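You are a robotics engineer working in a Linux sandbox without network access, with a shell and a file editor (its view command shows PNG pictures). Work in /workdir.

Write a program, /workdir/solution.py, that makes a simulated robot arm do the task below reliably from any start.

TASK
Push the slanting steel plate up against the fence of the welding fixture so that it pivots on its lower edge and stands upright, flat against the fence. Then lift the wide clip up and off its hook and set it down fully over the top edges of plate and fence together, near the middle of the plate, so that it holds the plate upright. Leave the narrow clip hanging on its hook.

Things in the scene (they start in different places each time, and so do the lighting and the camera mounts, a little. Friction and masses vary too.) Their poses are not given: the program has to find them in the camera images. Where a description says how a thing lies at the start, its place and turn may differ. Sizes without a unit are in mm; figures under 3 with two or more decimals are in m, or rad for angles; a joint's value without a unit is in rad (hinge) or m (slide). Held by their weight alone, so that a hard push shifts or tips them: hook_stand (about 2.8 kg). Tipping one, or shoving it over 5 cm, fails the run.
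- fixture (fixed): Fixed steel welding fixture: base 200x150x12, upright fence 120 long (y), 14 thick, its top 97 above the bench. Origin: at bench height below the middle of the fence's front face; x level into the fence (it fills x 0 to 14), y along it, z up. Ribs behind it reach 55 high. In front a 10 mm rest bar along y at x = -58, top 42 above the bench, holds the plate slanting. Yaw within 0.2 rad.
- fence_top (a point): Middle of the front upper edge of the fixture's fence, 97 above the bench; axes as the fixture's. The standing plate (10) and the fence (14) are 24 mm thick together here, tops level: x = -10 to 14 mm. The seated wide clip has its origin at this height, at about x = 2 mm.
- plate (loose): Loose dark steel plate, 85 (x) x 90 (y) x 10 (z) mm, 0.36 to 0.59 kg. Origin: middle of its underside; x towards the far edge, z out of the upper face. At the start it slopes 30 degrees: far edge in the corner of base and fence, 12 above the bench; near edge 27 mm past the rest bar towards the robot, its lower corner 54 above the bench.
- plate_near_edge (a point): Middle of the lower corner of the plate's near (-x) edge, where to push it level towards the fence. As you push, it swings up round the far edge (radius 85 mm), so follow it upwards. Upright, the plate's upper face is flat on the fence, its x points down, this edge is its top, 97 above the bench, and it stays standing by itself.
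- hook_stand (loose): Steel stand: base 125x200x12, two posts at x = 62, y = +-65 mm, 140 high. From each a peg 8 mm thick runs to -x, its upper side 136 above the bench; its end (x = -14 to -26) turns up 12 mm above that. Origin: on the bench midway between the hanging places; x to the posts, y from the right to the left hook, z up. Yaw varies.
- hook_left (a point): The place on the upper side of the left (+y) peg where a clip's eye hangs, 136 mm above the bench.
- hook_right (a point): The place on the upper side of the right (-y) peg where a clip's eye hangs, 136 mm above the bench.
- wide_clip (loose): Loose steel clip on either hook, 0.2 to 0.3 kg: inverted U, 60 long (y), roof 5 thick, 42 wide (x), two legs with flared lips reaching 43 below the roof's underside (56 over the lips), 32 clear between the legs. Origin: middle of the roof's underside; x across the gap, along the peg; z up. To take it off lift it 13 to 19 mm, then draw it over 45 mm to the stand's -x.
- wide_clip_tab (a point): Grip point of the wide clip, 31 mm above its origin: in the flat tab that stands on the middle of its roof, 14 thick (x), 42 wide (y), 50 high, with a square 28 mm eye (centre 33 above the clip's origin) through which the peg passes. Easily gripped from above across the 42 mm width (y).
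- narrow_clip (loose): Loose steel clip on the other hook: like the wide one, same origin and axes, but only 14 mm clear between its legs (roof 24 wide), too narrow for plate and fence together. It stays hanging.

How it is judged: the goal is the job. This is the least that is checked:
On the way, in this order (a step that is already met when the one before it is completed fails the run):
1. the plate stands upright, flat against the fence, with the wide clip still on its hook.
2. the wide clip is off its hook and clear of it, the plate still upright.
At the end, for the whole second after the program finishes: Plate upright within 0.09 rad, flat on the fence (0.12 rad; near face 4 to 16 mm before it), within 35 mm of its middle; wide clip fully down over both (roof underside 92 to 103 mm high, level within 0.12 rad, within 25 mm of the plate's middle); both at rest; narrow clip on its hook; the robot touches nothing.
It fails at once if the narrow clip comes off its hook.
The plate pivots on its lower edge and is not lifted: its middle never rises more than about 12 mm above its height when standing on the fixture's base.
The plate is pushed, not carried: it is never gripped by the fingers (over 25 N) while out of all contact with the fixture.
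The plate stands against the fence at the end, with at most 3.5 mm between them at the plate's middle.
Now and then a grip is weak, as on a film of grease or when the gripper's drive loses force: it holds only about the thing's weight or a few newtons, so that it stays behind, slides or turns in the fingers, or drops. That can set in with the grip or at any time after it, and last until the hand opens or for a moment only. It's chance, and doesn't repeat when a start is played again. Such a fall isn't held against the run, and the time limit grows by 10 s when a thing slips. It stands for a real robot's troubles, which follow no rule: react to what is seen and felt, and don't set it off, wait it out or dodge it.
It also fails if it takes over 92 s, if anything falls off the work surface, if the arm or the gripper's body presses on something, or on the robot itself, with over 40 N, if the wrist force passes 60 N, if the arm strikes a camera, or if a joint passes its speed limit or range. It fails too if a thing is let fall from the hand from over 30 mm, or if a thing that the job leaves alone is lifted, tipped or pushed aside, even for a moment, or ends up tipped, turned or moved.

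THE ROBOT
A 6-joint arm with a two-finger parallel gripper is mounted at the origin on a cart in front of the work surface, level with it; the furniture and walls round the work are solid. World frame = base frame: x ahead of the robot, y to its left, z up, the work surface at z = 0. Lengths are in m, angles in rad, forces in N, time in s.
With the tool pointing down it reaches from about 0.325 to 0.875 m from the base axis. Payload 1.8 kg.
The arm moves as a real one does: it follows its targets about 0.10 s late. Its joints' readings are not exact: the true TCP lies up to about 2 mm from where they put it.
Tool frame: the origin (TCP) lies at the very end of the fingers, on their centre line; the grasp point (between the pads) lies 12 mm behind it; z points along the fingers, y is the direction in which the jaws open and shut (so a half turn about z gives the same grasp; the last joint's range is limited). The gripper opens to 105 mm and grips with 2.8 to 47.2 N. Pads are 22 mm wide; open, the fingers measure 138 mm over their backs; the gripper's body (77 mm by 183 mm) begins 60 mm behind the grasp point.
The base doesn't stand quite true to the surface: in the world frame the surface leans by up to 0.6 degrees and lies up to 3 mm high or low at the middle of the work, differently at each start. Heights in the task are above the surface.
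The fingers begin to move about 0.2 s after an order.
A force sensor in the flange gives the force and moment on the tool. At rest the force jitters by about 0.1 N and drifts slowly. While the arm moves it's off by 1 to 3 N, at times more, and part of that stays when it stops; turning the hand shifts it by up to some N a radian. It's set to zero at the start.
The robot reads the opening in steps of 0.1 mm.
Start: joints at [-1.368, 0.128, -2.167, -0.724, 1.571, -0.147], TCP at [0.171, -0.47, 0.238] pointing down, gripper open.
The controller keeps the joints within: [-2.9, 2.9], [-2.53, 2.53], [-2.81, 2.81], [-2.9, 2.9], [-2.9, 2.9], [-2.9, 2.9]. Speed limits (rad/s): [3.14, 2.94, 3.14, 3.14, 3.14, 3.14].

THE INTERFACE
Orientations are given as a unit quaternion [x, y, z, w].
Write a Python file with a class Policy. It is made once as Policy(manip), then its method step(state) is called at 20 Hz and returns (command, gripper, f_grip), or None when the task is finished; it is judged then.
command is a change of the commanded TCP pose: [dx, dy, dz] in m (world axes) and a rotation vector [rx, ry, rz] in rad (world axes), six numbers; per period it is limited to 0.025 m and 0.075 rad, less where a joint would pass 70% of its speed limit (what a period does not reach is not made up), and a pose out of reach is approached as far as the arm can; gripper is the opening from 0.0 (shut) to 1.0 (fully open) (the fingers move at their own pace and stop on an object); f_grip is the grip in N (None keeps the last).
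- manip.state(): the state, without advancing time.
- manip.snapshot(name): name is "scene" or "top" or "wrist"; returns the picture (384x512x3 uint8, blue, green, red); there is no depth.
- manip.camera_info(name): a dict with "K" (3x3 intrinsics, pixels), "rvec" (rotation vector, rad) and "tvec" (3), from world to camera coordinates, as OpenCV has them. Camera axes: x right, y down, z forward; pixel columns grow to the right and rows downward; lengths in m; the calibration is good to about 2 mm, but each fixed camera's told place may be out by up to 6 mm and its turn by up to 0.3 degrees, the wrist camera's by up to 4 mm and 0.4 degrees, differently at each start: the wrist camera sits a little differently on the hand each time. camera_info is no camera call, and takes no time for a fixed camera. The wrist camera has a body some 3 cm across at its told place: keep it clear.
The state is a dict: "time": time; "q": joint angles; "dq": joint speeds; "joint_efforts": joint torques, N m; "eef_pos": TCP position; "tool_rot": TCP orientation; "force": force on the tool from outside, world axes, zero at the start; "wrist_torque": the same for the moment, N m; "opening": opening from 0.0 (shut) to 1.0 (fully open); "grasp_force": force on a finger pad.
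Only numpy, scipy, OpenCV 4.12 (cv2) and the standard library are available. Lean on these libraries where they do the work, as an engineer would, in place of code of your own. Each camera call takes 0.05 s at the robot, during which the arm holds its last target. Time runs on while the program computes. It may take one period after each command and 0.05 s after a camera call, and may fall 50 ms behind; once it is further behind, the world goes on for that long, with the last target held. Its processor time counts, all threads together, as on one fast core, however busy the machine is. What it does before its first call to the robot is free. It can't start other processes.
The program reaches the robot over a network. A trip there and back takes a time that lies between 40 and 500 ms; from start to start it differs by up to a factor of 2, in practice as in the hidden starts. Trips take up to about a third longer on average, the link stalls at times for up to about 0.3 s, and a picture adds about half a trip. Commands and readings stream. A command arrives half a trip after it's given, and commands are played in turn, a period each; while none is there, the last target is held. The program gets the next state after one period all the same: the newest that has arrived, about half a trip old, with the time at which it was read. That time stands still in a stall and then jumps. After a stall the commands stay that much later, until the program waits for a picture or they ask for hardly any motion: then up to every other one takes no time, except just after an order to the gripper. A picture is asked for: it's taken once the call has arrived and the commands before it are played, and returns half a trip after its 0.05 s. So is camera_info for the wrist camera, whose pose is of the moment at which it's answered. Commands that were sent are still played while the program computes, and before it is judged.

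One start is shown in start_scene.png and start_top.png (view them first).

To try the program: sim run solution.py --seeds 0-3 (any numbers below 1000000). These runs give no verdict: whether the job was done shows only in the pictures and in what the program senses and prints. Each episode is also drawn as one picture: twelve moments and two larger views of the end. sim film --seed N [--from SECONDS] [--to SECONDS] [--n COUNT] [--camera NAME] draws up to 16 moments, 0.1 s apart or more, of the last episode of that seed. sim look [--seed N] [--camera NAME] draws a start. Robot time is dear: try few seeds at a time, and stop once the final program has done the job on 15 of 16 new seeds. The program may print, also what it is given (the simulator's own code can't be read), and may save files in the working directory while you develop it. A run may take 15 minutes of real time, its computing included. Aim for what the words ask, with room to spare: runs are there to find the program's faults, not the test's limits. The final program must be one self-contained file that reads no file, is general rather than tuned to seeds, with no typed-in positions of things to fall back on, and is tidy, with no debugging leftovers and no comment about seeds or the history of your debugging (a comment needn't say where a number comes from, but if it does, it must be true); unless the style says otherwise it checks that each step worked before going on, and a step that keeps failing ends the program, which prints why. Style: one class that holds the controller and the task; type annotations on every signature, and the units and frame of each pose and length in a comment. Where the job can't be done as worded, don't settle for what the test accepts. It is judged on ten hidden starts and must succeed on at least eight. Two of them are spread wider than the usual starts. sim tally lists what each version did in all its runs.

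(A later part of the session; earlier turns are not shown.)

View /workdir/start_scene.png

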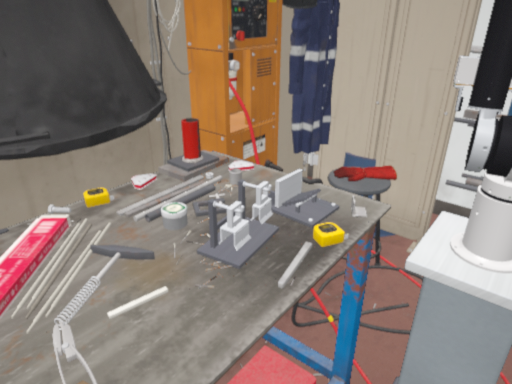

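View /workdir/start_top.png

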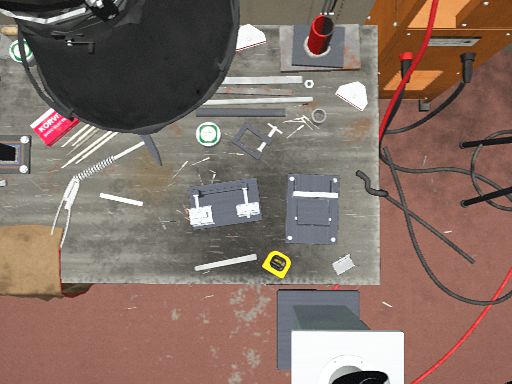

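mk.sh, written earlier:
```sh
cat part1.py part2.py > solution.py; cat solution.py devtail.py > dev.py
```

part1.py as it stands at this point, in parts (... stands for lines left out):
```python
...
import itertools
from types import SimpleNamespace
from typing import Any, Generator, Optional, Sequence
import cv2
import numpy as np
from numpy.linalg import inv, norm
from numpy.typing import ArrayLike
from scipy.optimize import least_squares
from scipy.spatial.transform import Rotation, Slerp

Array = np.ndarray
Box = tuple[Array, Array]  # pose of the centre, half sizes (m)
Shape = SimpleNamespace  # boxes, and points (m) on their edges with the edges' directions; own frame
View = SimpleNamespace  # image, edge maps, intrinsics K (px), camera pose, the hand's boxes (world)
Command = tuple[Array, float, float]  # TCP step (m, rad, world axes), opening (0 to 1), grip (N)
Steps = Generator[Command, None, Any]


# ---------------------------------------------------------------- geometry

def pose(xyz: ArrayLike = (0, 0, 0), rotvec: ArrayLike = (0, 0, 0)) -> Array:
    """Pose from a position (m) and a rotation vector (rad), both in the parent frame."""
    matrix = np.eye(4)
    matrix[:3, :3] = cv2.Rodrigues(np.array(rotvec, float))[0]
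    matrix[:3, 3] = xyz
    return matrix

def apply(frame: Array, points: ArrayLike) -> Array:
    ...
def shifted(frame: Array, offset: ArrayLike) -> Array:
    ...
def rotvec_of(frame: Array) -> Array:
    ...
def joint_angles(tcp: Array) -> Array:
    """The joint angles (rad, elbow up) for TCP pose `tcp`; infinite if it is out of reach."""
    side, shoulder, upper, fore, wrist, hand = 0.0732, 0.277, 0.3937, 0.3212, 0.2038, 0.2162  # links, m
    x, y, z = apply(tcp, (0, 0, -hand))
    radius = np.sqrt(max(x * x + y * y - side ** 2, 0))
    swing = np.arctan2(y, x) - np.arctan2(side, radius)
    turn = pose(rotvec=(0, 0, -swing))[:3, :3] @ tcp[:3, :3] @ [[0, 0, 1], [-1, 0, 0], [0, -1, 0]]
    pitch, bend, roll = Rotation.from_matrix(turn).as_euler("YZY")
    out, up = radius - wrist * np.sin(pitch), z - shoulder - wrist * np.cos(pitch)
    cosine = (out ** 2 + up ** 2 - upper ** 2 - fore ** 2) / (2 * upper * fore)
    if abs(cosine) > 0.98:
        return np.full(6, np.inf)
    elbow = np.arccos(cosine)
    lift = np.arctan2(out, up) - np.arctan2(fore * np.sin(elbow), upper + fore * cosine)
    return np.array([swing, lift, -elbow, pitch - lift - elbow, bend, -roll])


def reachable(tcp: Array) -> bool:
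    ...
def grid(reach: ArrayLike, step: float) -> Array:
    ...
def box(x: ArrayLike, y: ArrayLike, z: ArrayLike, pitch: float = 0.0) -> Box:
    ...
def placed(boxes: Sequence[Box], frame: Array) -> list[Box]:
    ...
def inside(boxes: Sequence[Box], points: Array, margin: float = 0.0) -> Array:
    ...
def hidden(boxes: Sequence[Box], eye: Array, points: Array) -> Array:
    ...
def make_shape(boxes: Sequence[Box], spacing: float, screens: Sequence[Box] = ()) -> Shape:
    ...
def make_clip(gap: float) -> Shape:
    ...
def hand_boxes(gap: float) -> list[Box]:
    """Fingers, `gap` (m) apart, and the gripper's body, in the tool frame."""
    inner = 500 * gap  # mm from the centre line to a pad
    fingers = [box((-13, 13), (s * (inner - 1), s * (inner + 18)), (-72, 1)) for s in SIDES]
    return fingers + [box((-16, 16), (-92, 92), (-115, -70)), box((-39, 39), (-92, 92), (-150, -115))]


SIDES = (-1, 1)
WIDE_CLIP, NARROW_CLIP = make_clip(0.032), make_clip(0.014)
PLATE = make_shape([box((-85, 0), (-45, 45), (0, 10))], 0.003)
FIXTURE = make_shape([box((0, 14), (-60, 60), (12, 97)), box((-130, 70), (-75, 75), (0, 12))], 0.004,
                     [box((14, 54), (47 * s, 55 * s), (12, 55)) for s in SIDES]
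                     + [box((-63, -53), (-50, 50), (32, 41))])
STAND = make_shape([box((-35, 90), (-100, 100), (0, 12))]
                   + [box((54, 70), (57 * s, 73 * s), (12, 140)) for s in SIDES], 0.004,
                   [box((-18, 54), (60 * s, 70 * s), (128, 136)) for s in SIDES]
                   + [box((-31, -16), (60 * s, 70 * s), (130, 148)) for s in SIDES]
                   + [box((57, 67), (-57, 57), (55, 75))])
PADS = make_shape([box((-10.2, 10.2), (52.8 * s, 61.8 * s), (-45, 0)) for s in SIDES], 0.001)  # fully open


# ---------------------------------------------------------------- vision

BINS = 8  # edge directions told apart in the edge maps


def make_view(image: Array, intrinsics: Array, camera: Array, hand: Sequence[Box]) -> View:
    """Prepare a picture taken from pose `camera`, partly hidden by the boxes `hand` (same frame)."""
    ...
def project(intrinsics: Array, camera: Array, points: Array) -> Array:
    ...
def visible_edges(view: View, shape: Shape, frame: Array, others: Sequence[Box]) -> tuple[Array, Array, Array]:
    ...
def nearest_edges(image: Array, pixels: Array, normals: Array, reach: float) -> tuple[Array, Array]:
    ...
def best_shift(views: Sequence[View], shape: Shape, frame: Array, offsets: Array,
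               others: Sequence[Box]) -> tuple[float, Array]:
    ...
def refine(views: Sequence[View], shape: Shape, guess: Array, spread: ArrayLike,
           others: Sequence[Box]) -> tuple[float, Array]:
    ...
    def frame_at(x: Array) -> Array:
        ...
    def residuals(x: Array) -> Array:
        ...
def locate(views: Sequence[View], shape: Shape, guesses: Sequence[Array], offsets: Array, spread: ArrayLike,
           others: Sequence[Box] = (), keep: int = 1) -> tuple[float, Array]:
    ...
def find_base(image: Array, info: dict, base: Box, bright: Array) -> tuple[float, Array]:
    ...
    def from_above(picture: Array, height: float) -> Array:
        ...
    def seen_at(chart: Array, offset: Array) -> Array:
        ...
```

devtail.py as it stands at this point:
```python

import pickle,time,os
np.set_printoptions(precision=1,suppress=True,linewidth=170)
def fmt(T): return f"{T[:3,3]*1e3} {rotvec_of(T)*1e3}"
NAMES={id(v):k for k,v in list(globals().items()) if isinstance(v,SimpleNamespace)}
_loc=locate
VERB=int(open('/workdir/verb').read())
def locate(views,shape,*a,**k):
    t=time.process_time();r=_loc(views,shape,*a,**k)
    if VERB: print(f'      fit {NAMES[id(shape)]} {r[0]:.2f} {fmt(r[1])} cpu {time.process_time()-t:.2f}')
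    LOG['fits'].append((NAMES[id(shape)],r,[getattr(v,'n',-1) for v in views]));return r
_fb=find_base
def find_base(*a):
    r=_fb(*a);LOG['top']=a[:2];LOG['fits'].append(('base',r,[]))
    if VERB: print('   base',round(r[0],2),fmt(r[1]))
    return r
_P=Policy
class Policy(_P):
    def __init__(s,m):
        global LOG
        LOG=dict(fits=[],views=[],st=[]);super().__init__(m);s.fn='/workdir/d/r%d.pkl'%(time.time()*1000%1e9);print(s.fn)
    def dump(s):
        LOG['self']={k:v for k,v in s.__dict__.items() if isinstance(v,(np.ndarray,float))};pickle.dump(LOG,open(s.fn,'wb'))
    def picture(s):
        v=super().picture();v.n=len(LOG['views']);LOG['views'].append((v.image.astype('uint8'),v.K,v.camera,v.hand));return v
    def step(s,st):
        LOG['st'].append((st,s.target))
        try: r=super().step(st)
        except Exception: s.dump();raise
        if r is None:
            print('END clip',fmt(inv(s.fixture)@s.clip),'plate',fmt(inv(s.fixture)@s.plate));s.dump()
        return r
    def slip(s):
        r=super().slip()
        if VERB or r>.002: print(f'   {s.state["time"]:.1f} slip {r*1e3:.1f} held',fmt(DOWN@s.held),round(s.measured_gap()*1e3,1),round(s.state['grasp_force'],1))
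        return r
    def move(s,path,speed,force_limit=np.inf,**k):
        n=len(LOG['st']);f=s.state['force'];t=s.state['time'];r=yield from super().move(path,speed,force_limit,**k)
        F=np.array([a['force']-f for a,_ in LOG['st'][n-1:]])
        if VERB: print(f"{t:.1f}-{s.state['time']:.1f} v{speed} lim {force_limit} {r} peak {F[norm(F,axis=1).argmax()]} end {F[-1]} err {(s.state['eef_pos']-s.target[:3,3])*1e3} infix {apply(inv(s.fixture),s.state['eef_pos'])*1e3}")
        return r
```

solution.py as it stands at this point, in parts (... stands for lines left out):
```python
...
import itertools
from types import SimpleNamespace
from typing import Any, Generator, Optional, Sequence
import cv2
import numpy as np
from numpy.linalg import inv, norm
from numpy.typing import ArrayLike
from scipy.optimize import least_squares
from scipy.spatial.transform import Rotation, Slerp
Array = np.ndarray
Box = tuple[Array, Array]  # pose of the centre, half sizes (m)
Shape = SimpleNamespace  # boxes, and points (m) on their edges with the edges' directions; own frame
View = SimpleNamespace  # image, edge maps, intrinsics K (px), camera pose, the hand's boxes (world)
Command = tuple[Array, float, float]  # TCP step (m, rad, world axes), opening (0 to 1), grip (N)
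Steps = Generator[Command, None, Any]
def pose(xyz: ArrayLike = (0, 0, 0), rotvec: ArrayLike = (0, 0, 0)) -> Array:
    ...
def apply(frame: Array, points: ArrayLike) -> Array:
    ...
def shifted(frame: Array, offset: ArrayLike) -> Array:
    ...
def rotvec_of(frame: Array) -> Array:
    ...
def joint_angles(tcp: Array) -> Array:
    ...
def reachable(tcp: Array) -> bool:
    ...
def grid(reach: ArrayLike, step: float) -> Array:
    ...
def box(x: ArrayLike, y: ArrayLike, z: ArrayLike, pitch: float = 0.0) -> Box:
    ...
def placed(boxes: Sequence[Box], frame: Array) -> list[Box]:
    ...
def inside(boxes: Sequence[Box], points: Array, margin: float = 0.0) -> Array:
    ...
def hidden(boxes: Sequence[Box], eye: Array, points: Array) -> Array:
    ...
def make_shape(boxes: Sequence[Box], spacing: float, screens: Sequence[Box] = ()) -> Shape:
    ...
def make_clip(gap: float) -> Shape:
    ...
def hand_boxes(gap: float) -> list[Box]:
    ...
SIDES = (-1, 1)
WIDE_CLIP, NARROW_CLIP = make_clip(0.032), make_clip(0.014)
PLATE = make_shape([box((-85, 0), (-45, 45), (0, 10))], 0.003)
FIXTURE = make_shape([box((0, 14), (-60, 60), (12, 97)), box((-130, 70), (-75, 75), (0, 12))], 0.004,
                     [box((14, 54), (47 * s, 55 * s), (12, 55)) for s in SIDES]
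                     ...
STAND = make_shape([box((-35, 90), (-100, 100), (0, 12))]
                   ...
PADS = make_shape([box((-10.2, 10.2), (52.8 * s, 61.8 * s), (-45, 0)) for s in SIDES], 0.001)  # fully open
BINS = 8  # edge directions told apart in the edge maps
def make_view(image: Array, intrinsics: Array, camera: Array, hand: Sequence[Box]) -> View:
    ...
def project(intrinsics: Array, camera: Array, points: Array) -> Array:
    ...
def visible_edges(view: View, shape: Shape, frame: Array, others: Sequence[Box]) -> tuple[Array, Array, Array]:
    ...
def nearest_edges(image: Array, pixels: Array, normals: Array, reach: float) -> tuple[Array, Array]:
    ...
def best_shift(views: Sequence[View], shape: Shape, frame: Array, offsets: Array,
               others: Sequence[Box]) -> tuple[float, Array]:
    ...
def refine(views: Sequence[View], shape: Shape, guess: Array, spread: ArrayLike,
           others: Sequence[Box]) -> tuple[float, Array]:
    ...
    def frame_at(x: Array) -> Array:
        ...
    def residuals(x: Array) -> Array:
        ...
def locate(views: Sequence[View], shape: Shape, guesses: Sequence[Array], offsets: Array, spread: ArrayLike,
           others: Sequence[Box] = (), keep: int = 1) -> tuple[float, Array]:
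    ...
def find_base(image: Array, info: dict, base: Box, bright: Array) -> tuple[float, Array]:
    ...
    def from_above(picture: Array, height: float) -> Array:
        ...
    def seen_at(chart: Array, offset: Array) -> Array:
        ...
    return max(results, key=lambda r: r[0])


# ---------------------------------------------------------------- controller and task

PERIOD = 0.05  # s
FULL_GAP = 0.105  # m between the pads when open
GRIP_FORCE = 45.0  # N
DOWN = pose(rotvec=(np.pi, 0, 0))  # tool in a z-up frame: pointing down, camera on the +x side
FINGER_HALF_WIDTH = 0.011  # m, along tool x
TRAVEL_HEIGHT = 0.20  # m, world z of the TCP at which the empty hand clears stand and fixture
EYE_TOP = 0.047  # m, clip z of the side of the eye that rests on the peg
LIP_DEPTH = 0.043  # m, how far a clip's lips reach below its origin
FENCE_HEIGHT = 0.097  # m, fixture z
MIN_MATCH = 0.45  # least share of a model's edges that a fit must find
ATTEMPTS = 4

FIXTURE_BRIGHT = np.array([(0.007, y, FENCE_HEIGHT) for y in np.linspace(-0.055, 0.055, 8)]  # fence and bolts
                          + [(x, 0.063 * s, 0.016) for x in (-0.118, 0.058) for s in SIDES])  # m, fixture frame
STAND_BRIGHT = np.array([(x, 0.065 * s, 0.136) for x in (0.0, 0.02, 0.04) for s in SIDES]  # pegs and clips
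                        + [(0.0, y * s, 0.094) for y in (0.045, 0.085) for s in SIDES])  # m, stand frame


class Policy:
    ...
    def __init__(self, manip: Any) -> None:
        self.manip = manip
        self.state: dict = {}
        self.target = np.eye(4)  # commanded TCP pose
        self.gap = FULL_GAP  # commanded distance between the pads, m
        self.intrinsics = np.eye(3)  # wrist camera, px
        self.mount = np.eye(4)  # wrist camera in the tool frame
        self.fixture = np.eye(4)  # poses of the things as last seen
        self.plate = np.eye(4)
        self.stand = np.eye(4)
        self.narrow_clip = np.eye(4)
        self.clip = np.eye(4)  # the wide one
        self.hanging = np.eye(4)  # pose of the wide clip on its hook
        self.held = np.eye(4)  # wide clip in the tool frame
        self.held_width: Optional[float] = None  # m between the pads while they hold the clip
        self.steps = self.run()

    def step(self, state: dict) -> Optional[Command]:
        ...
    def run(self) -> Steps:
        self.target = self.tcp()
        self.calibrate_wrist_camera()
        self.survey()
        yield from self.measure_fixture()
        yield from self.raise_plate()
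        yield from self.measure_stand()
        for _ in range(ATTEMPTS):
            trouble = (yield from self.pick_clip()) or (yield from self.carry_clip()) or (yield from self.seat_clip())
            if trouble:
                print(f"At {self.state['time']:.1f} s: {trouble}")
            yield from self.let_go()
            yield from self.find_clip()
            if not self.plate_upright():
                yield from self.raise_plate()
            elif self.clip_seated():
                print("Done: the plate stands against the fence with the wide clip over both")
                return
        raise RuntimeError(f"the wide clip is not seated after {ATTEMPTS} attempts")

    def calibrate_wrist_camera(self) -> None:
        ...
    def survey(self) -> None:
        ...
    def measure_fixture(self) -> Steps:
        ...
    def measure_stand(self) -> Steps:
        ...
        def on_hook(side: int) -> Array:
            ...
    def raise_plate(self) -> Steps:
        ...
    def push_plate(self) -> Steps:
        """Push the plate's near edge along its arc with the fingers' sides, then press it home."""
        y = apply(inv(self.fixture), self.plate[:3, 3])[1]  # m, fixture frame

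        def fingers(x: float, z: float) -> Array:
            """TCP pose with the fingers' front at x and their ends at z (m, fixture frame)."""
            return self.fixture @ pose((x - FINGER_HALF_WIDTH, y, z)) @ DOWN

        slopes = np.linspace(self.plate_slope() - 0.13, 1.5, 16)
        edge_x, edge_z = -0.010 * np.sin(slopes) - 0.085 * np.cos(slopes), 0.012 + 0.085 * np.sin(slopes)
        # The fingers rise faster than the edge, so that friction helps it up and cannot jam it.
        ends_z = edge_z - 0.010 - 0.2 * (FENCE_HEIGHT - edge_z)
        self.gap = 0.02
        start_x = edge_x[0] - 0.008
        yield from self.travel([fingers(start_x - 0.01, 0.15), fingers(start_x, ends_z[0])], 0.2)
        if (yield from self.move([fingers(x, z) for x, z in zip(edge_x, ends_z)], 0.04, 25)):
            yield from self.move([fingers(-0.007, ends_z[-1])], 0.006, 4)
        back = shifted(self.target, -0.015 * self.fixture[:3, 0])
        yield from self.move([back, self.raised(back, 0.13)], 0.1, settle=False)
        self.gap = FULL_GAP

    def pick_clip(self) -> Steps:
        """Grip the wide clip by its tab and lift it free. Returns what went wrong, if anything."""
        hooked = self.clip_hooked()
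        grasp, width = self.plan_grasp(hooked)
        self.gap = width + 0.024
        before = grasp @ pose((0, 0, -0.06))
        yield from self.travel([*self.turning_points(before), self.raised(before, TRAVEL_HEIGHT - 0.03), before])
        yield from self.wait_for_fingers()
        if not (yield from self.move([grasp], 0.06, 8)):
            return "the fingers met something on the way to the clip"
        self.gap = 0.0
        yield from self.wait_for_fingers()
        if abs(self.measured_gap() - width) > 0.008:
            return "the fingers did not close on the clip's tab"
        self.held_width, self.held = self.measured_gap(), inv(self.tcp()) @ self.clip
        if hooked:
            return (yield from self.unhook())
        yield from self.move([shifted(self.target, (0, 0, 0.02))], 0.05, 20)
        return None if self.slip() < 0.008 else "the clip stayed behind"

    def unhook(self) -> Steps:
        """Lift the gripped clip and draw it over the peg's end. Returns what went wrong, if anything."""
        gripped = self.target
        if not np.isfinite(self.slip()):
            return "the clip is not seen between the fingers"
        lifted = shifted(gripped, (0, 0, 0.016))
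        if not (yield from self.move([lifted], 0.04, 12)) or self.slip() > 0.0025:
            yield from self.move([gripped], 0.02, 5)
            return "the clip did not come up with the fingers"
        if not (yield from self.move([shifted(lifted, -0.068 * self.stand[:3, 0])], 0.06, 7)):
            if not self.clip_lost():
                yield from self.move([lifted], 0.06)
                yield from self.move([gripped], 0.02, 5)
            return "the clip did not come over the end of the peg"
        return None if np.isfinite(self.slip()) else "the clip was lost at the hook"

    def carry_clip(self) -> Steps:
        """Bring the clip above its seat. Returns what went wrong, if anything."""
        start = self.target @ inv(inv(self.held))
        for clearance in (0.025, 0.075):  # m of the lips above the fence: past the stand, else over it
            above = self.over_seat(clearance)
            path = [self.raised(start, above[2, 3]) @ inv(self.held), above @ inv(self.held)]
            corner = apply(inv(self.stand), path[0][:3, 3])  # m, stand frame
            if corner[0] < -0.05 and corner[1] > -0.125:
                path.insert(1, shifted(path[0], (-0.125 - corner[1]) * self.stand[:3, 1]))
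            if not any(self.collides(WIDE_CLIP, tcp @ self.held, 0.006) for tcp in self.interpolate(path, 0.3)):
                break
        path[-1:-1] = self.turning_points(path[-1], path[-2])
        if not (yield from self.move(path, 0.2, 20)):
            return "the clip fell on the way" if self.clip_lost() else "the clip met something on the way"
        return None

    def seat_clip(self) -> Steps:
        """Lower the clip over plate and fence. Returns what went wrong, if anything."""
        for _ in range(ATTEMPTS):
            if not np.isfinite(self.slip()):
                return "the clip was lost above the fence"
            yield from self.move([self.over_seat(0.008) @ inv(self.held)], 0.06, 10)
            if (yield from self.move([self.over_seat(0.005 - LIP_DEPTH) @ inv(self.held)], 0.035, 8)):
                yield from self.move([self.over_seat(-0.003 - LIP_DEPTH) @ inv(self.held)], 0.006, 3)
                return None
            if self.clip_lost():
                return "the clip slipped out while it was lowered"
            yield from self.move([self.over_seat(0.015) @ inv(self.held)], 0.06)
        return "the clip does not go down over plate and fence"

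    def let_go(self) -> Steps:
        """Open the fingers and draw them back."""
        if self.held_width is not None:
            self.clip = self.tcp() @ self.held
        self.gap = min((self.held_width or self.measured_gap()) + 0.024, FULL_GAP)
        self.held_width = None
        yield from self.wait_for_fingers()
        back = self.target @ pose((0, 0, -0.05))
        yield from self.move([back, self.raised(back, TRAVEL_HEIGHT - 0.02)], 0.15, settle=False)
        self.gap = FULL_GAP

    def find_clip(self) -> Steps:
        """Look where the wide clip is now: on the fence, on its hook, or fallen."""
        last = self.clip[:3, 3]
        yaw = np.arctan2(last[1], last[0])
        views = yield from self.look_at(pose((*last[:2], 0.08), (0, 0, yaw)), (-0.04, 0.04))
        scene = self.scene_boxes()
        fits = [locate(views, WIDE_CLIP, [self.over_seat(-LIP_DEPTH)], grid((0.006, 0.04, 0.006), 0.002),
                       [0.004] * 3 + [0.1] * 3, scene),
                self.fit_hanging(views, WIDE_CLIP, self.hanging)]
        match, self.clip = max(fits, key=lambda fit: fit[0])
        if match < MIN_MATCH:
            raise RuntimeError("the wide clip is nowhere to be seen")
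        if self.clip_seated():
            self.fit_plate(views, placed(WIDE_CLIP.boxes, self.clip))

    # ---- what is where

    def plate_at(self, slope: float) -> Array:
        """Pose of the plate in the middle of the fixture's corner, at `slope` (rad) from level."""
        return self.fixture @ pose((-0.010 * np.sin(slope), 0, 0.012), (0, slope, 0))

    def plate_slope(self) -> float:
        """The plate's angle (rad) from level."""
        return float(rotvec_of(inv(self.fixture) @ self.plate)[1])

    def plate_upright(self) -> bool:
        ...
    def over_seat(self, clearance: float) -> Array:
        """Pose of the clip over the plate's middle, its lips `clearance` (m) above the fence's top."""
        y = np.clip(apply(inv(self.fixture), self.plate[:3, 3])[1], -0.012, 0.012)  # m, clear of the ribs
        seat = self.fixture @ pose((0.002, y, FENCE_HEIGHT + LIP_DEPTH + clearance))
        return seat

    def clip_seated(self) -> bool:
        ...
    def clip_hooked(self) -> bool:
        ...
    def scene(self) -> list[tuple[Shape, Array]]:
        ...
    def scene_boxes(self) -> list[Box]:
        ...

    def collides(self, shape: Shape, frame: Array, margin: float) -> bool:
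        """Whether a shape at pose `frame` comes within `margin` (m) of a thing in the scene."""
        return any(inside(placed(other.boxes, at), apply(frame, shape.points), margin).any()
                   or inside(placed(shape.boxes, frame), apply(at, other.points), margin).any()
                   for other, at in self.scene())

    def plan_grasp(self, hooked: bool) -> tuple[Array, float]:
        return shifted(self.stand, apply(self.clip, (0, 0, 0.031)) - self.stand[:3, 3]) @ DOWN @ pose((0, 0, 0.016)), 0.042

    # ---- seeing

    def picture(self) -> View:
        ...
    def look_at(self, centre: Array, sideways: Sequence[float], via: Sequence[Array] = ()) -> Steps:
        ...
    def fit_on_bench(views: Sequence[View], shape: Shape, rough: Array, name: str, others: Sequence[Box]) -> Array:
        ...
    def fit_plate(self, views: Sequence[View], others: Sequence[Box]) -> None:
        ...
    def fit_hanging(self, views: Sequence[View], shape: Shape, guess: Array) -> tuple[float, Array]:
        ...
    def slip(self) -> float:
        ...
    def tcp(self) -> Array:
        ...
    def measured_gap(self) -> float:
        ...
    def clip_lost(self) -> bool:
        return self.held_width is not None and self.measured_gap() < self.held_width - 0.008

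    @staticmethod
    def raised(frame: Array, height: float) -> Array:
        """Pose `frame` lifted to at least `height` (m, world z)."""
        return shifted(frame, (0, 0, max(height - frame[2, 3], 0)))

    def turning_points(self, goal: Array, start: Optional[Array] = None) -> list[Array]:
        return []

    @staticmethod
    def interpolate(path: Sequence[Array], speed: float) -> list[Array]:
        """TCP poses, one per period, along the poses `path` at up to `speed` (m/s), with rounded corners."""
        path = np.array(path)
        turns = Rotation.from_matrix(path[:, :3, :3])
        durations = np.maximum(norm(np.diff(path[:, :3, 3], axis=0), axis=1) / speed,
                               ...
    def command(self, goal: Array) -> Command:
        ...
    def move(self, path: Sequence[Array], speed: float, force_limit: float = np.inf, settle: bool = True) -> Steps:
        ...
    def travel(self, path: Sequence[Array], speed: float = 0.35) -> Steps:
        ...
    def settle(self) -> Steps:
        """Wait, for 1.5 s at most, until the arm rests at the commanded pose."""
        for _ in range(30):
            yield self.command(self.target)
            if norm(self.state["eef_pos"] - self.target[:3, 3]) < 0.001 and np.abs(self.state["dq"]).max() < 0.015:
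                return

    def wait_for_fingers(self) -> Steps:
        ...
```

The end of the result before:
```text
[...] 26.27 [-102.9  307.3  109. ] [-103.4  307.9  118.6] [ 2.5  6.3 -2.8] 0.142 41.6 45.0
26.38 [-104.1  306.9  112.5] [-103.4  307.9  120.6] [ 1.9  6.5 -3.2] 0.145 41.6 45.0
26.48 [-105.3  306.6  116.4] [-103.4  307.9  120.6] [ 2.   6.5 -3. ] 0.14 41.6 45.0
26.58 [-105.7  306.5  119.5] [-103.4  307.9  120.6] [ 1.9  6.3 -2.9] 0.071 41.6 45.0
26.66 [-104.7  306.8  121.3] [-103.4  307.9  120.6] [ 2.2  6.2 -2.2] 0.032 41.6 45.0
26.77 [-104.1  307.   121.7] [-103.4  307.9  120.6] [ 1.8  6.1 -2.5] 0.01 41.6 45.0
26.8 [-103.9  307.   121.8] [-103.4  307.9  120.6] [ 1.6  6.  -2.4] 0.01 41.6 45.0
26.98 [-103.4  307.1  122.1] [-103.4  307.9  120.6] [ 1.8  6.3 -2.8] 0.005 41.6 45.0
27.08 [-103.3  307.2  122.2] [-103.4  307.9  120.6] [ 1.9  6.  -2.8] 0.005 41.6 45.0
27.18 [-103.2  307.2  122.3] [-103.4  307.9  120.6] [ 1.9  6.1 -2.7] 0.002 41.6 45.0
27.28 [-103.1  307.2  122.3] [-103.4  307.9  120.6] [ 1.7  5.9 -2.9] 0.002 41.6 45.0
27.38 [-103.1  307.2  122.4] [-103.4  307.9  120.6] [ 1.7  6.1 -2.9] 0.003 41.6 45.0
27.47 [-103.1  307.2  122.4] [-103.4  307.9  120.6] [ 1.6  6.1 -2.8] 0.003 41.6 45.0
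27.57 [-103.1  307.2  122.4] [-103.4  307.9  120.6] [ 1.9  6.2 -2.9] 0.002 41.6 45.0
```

```bash
cd /workdir; cat > ed.py <<'E'
import re
class F:
    def __init__(s,n): s.n=n;s.t=open(n).read()
    def r(s,a,b):
        assert s.t.count(a)==1,(s.t.count(a),a);s.t=s.t.replace(a,b)
    def m(s,name,b):
        m=re.search(r'    def '+name+r'\(.*?\n(?=\n    (def|@|# ----)|\Z)',s.t,re.S);s.t=s.t[:m.start()]+b.lstrip('\n')+s.t[m.end():]
    def w(s): open(s.n,'w').write(s.t)
E
python3 - <<'E'
from ed import F
f=F('part1.py')
f.r('''# fully open
''','''# fully open
HAND_BODY = [box((-39, 39), (-92, 92), (-170, -72)), box((45, 83), (0, 37), (-173, -135)),  # gripper, camera
             box((-45, 45), (-45, 45), (-265, -170))]  # wrist
''')
f.r('''def find_base(''','''def bright_spots(views: Sequence[View], points: Array, count: int) -> Array:
    """The `count` of `points` (m, world) whose surroundings look brightest in all views."""
    levels = []
    for view in views:
        white = cv2.GaussianBlur(view.image.min(2), (0, 0), 10)
        pixels = project(view.K, view.camera, points).astype(np.float32)
        levels.append(cv2.remap(white, pixels[None], None, cv2.INTER_LINEAR)[0])
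    return points[np.argsort(np.min(levels, axis=0))[-count:]]


def find_base(''')
f.w()
f=F('part2.py')
f.r("self.plate_slope() - 0.13, 1.5, 16","self.plate_slope() - 0.13, 1.53, 16")
f.r("ends_z)], 0.04, 25","ends_z)], 0.05, 20")
f.r("fingers(-0.007, ends_z[-1])], 0.006, 4","fingers(-0.0095, ends_z[-1])], 0.004, 3")
f.r('''< 0.001 and np.abs(self.state["dq"]).max() < 0.015''','''< 0.003 and np.abs(self.state["dq"]).max() < 0.015''')
f.r('''        for _ in range(30):
            yield self.command(self.target)
            if norm(self.state["eef_pos"] - self.target[:3, 3]) < 0.003 and np.abs(self.state["dq"]).max() < 0.015:
''','''        for periods in range(30):
            yield self.command(self.target)
            there = norm(self.state["eef_pos"] - self.target[:3, 3]) < 0.003
            if periods > 2 and there and np.abs(self.state["dq"]).max() < 0.015:
''')
f.r('''        self.held = np.eye(4)''','''        self.seat_yaw = 0.0  # rad, fixture frame: the clip fits either way round
        self.held = np.eye(4)''')
f.m('pick_clip','''
    def pick_clip(self) -> Steps:
        """Grip the wide clip by its tab and lift it free. Returns what went wrong, if anything."""
        hooked = self.clip_hooked()
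        grasp, width = self.plan_grasp()
        self.gap = width + SPARE_GAP
        before, above = self.way_out(grasp)
        yield from self.travel([*self.turning_points(self.target, above), above, before])
        yield from self.wait_for_fingers()
        if not (yield from self.move([grasp], 0.06 if hooked else 0.04, 6)):
            return "the fingers met something on the way to the clip"
        self.gap = 0.0
        yield from self.wait_for_fingers()
        if abs(self.measured_gap() - width) > 0.008:
            return "the fingers did not close on the clip's tab"
        self.held_width, self.held = self.measured_gap(), inv(self.tcp()) @ self.clip
        self.measure_slip()
        lifted = shifted(grasp, (0, 0, 0.016))
        if not (yield from self.move([lifted], 0.04, 12)) or self.measure_slip() > (0.0025 if hooked else 0.006):
            yield from self.move([grasp], 0.02, 5)
            return "the clip did not come up with the fingers"
        if hooked:
            return (yield from self.unhook(grasp))
        yield from self.move([before], 0.1, 15, settle=False)
        return None
''')
f.m('unhook','''
    def unhook(self, grasp: Array) -> Steps:
        """Draw the lifted clip over the peg's end, else hang it back at TCP pose `grasp` and return why."""
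        lifted = self.target
        if (yield from self.move([shifted(lifted, -0.068 * self.stand[:3, 0])], 0.06, 7)):
            return None
        if not self.clip_lost():
            yield from self.move([lifted], 0.06)
            yield from self.move([grasp], 0.02, 5)
        return "the clip did not come over the end of the peg"
''')
f.m('carry_clip','''
    def carry_clip(self) -> Steps:
        """Bring the clip above its seat. Returns what went wrong, if anything."""
        for _ in range(ATTEMPTS):
            self.measure_slip()
            if not self.clip_lost() and (yield from self.move(self.plan_carry(), 0.25, 20)):
                return None
            if self.clip_lost():
                return "the clip fell on the way to the fence"
        raise RuntimeError("the clip keeps meeting something on the way to the fence")
''')
f.m('seat_clip','''
    def seat_clip(self) -> Steps:
        """Lower the clip over plate and fence. Returns what went wrong, if anything."""
        def lower_to(clearance: float, speed: float, force_limit: float) -> Steps:
            return self.move([self.over_seat(clearance) @ inv(self.held)], speed, force_limit)

        for _ in range(ATTEMPTS):
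            self.measure_slip()
            if (yield from lower_to(0.008, 0.06, 10)) and (yield from lower_to(0.003 - LIP_DEPTH, 0.035, 8)):
                yield from lower_to(-0.003 - LIP_DEPTH, 0.005, 2.5)
                return None
            if self.clip_lost():
                return "the clip slipped out above the fence"
            yield from lower_to(0.015, 0.06, np.inf)
        raise RuntimeError("the clip does not go down over plate and fence")
''')
f.m('let_go','''
    def let_go(self) -> Steps:
        """Open the fingers and draw them back."""
        if self.held_width is not None:
            self.clip = self.tcp() @ self.held
        self.gap = min((self.held_width or self.measured_gap()) + SPARE_GAP, FULL_GAP)
        self.held_width = None
        yield from self.wait_for_fingers()
        if self.target[2, 3] < 0.16:
            yield from self.move(self.way_out(self.target), 0.15, settle=False)
        self.gap = FULL_GAP
''')
f.m('find_clip','''
    def find_clip(self) -> Steps:
        """Look where the wide clip is now: on the fence, on its hook, or fallen."""
        x, y = self.clip[:2, 3]  # m, world: where it was last
        below = pose((x, y, 0.05), (0, 0, np.arctan2(y, x)))
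        views = []
        for sideways in (-0.04, 0.04):
            views += yield from self.look_at(below, (sideways,))
            match, self.clip = locate(views, WIDE_CLIP, [self.over_seat(-LIP_DEPTH)],
                                      grid((0.006, 0.04, 0.006), 0.002) @ self.fixture[:3, :3].T,
                                      LOOSE_SPREAD, self.scene_boxes())
            if match > GOOD_MATCH:
                break
        for search in (lambda: self.fit_hanging(views, WIDE_CLIP, self.hanging), lambda: self.fit_fallen(views, x, y)):
            if match < GOOD_MATCH:
                match, self.clip = max((match, self.clip), search(), key=lambda fit: fit[0])
        if match < MIN_MATCH:
            raise RuntimeError("the wide clip is nowhere to be seen")
        if self.clip_seated():
            self.fit_plate(views, placed(WIDE_CLIP.boxes, self.clip))
''')
f.r('''        seat = self.fixture @ pose((0.002, y, FENCE_HEIGHT + LIP_DEPTH + clearance))
        return seat
''','''        return self.fixture @ pose((0.002, y, FENCE_HEIGHT + LIP_DEPTH + clearance), (0, 0, self.seat_yaw))
''')
f.m('plan_grasp','''
    # ---- planning

    def plan_grasp(self) -> tuple[Array, float]:
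        """TCP pose and width (m) of the most upright grip on the tab that can both pick and seat the clip."""
        options = []
        for quarter, lean, depth, self.seat_yaw in itertools.product(
                range(4), np.linspace(-1.5, 1.5, 21), (0.016, 0.006), (0.0, np.pi)):
            hold = (pose((0, 0, TAB_HEIGHT), (0, 0, quarter * np.pi / 2)) @ pose(rotvec=(0, lean, 0))
                    @ DOWN @ pose((0, 0, depth)))  # tool in the clip frame
            pick, put = self.clip @ hold, self.over_seat(-LIP_DEPTH) @ hold
            if max(pick[2, 2], put[2, 2]) < -0.25:
                cost = sum(np.arccos(min(-tcp[2, 2], 1)) ** 2 - 0.05 * tcp[0, 0] for tcp in (pick, put))
                width = 0.014 if quarter % 2 else 0.042
                options.append((cost - 30 * depth - 15 * width, pick, put, width, self.seat_yaw))
        hands = {width: make_shape(HAND_BODY + hand_boxes(width + SPARE_GAP)[:2], 0.008) for width in (0.014, 0.042)}
        for _, pick, put, width, self.seat_yaw in sorted(options, key=lambda option: option[0]):
            stops = [pick, put, *self.way_out(pick), *self.way_out(put), shifted(put, (0, 0, 0.12))]
            if all(map(reachable, stops)) and all(self.hand_fits(hands[width], tcp) for tcp in stops[:4]):
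                return pick, width
        raise RuntimeError("the wide clip lies where the hand cannot grip its tab")

    def hand_fits(self, hand: Shape, tcp: Array) -> bool:
        """Whether the hand at pose `tcp`, and the wrist link behind it, clear the bench and the things."""
        _, lift, elbow, bend, _, _ = joint_angles(tcp)
        link_height = apply(tcp, (0, 0, -HAND_LENGTH))[2] - WRIST_LENGTH * np.cos(lift - elbow + bend)  # m, world
        corners = np.vstack([apply(tcp @ centre, half * grid((1, 1, 1), 1)) for centre, half in hand.boxes])
        return (link_height > 0.09 and corners[:, 2].min() > self.fixture[2, 3] + 0.001
                and not self.collides(hand, tcp, 0.002))

    def plan_carry(self) -> list[Array]:
        """TCP poses that take the held clip above its seat: past the stand if there is room, else over it."""
        for clearance in (0.025, 0.075):  # m of the lips above the fence
            goal = self.over_seat(clearance) @ inv(self.held)
            path = [self.raised(self.target, goal[2, 3])]
            x, y, _ = apply(inv(self.stand), path[0][:3, 3])  # m, stand frame
            if x < -0.05 and y > -0.125:
                path.append(shifted(path[0], (-0.125 - y) * self.stand[:3, 1]))
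            if not reachable(path[-1]):
                path.pop()
            path += [*self.turning_points(path[-1], goal), goal]
            upright = max(self.target[2, 2], goal[2, 2]) < -0.95
            if upright and not any(self.collides(WIDE_CLIP, tcp @ self.held, 0.005)
                                   for tcp in self.interpolate(path, 0.4)):
                break
        return path

    def way_out(self, tcp: Array) -> list[Array]:
        """Two TCP poses that lead from pose `tcp` back along the fingers and then up above the things."""
        back = tcp @ pose((0, 0, -0.055))
        return [back, self.raised(back, TRAVEL_HEIGHT - 0.025)]

    @staticmethod
    def turning_points(start: Array, goal: Array) -> list[Array]:
        """A TCP pose between two, if the hand turns so far that it might go the way its last joint cannot."""
        first, last = joint_angles(start), joint_angles(goal)
        if abs(first[5] - last[5]) < 2:
            return []
        middle = (first + last) / 2
        return [pose((start[:3, 3] + goal[:3, 3]) / 2, (0, 0, middle[0] - middle[5])) @ DOWN]
''')
f.r('''    def turning_points(self, goal: Array, start: Optional[Array] = None) -> list[Array]:
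        return []

''','')
f.m('slip','''
    def fit_fallen(self, views: Sequence[View], x: float, y: float) -> tuple[float, Array]:
        """Match and pose of the wide clip after it fell from above (x, y) (m, world)."""
        scene = self.scene_boxes()
        ranked = []
        for height, rotvec in RESTING:
            level = grid((0.16, 0.16, 0), 0.004) + (x, y, self.fixture[2, 3] + height + 0.004)
            spots = bright_spots(views, level, 600)
            ranked += [best_shift(views, WIDE_CLIP, pose((x, y, height), (0, 0, yaw)) @ pose(rotvec=rotvec),
                                  spots - (x, y, height), ()) for yaw in np.arange(0, 2 * np.pi, np.pi / 16)]
        best = (0.0, self.clip)
        for _, frame in sorted(ranked, key=lambda r: -r[0])[:5]:
            for step in (0.2, 0.1):  # rad: it may lean on something
                guesses = [frame @ pose(rotvec=turn) for turn in grid([step] * 3, step)]
                match, frame = locate(views, WIDE_CLIP, guesses, grid((0.006, 0.006, 0.009), 0.003),
                                      LOOSE_SPREAD, scene)
                best = max(best, (match, frame), key=lambda fit: fit[0])
                if match > GOOD_MATCH:
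                    return best
        return best

    def measure_slip(self) -> float:
        """Measure the clip in the hand again; returns how far (m) its tab has moved, infinite if it is not seen."""
        if self.clip_lost():
            return np.inf
        view = self.picture()
        tcp, tab = self.tcp(), (0, 0, TAB_HEIGHT)
        expected = tcp @ self.held
        pivot = tcp @ pose((0, 0, -0.012))
        guesses = [pivot @ pose(rotvec=(0, turn, 0)) @ inv(pivot) @ expected for turn in np.linspace(-0.5, 0.5, 11)]
        offsets = (grid((0.006, 0, 0.02), 0.001) + (0, 0, 0.015)) @ tcp[:3, :3].T
        match, clip = locate([view], WIDE_CLIP, guesses, offsets, [0.003] * 3 + [0.05] * 3, self.scene_boxes(), keep=2)
        if match < MIN_MATCH:
            return np.inf
        self.held = inv(tcp) @ clip
        return float(norm(apply(clip, tab) - apply(expected, tab)))
''')
f.r('''ATTEMPTS = 4
''','''GOOD_MATCH = 0.7  # share above which no better fit is looked for
ATTEMPTS = 4
LOOSE_SPREAD = [0.005] * 3 + [0.1] * 3  # m and rad, clip axes: error of a guess at a loose clip
# The clip on its lips, its side and its end: height (m) of its origin above the bench, rotation vector (rad).
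RESTING = [(LIP_DEPTH, (0, 0, 0)), (0.022, (0, 1.72, 0)), (0.030, (np.pi / 2, 0, 0))]
''')
f.r('''GRIP_FORCE = 45''','''SPARE_GAP = 0.024  # m that the fingers open beyond what they are to grip
GRIP_FORCE = 45''')
f.r('''LIP_DEPTH = 0.043''','''TAB_HEIGHT = 0.031  # m, clip z of the grip point
LIP_DEPTH = 0.043''')
f.w()
f=F('part1.py')
f.r("side, shoulder, upper, fore, wrist, hand = 0.0732, 0.277, 0.3937, 0.3212, 0.2038, 0.2162  # links, m","side, shoulder, upper, fore = 0.0732, 0.277, 0.3937, 0.3212  # m: sideways offset and link lengths")
f.r("(0, 0, -hand)","(0, 0, -HAND_LENGTH)")
f.r("radius - wrist * np.sin(pitch), z - shoulder - wrist *","radius - WRIST_LENGTH * np.sin(pitch), z - shoulder - WRIST_LENGTH *")
f.r('''None, Any]
''','''None, Any]

SIDES = (-1, 1)
WRIST_LENGTH = 0.2038  # m from the axis of joint 4 to the tool's axis
HAND_LENGTH = 0.2162  # m from the axis of joint 5 to the TCP
''')
f.r('''SIDES = (-1, 1)
WIDE''','WIDE')
f.w()
f=F('devtail.py');f.t=f.t.replace('def slip','def measure_slip').replace('().slip','().measure_slip');f.w()
E
sh mk.sh; echo 0 > verb; sim run dev.py --seeds 2-7
```

```text
seed 2: ran (38.88 s, 1.09 s of it while the program computed)
  peaks (forces smoothed over 0.04 s; joint_speed as a share of its limit): {'wrist_N': 15.77, 'joint_speed': 0.39}
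  printed:
    /workdir/d/r218820122.pkl
    Done: the plate stands against the fence with the wide clip over both
    END clip [ 4.5  6.  93.6] [3.6 8.8 0.5] plate [-9.8 -8.1 12. ] [   0.5 1571.    -0.3]
seed 3: ran (35.06 s, 1.08 s of it while the program computed)
  peaks (forces smoothed over 0.04 s; joint_speed as a share of its limit): {'wrist_N': 15.66, 'joint_speed': 0.46}
  printed:
    /workdir/d/r218820072.pkl
    Done: the plate stands against the fence with the wide clip over both
    END clip [ 3.6 -1.5 94.5] [15.9 -9.8 11. ] plate [-9.7 -1.1 11.9] [   1.8 1570.    -2.1]
seed 4: ran (36.8 s, 1.09 s of it while the program computed)
  peaks (forces smoothed over 0.04 s; joint_speed as a share of its limit): {'wrist_N': 13.61, 'joint_speed': 0.4}
  printed:
    /workdir/d/r218820083.pkl
    Done: the plate stands against the fence with the wide clip over both
    END clip [ 4.  -2.1 93.4] [2.5 2.8 8.2] plate [-10.3  -2.5  12. ] [   2.  1578.    -0.7]
seed 5: ran (36.09 s, 1.13 s of it while the program computed)
  peaks (forces smoothed over 0.04 s; joint_speed as a share of its limit): {'wrist_N': 14.8, 'joint_speed': 0.45}
  printed:
    /workdir/d/r218820072.pkl
    Done: the plate stands against the fence with the wide clip over both
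    END clip [ 3.7 -3.5 95. ] [ 9.  -9.3  0.8] plate [-9.8 -2.7 12. ] [  -0.2 1570.9    0.2]
seed 6: ran (51.95 s, 1.51 s of it while the program computed)
  peaks (forces smoothed over 0.04 s; joint_speed as a share of its limit): {'wrist_N': 15.58, 'joint_speed': 0.43}
  printed:
    /workdir/d/r218861727.pkl
       23.1 slip 5.3 held [-15.8   0.6 -16.4] [ -3.  492.2  -2.3] 41.6 45.0
       24.7 slip 7.2 held [ -0.9  -0.  -12.9] [ 2.1 25.2 -6.4] 41.6 45.0
    At 26.1 s: the clip did not come up with the fingers
    Done: the plate stands against the fence with the wide clip over both
    END clip [ 3.8  4.3 94.4] [ 2.5 -0.7 -4.3] plate [-8.9  3.3 12.1] [  -1.  1556.5   -0.4]
seed 7: ran (34.74 s, 1.25 s of it while the program computed)
  peaks (forces smoothed over 0.04 s; joint_speed as a share of its limit): {'wrist_N': 10.85, 'joint_speed': 0.46}
  printed:
    /workdir/d/r218862425.pkl
    Done: the plate stands against the fence with the wide clip over both
    END clip [ 4.   8.2 93.7] [ 5.6 -8.  -6.2] plate [-10.   -5.7  11.9] [   0.5 1569.7    0.3]
seed 2 drawn, picture: /workdir/pics/film_11_2.png
seed 3 drawn, picture: /workdir/pics/film_11_3.png
seed 4 drawn, picture: /workdir/pics/film_11_4.png
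seed 5 drawn, picture: /workdir/pics/film_11_5.png
seed 6 drawn, picture: /workdir/pics/film_11_6.png
seed 7 drawn, picture: /workdir/pics/film_11_7.png
6 run
```

```bash
cd /workdir; sed -i "s/%(time.time()\*1000%1e9)/%(time.time()*1e6%1e12)/" devtail.py; cat > ov.py <<'E'
from solution import *
import solution,pickle,sys
def tile(v,sh,T,txt,R=95,S=2.6):
    im=cv2.resize(v.image.astype('uint8'),None,fx=S,fy=S,interpolation=cv2.INTER_CUBIC)
    _,px,n=visible_edges(v,sh,T,[]);d,w=nearest_edges(v.image,px,n,2)
    for p,e in zip(px,d): cv2.circle(im,tuple(np.round((p+.5)*S-.5).astype(int)),1,(0,200,0) if abs(e)<1 else (0,0,255),-1)
    c=project(v.K,v.camera,T[:3,3])*S;im=cv2.getRectSubPix(im,(int(2*R*S),)*2,tuple(np.clip(c,0,990)));cv2.putText(im,txt,(5,20),0,.6,(0,255,255),2);return im
def sheet(o,n=4):
    o=o+[o[0]*0]*(-len(o)%n);cv2.imwrite('m.png',np.vstack([np.hstack(o[i:i+n]) for i in range(0,len(o),n)]))
if __name__=='__main__':
  o=[]
  for a in sys.argv[1:]:
    f,ks=a.split(':');L=pickle.load(open(f'd/r{f}.pkl','rb'));W=[x for x in L['fits'] if x[0]=='WIDE_CLIP'];print([round(float(x[1][0]),2) for x in W])
    for k in eval(ks+','):
        n,(q,T),vs=W[k];o.append(tile(make_view(*L['views'][vs[0]]),WIDE_CLIP,T,f'{k} {q:.2f} {len(vs)}'))
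  sheet(o)
E
python3 ov.py 218820122:2,-2,-1 218862425:-2,-1 218861727:2,3,-1
```

View /workdir/m.png

```text
[0.79, 0.55, 0.86, 0.83, 0.82, 0.95, 0.87]
[0.37, 0.83, 0.71, 0.71, 0.84, 0.82, 0.96]
[0.8, 0.55, 0.8, 0.78, 0.33, 0.34, 0.88, 0.82, 0.84, 0.94, 0.96, 0.94]
```

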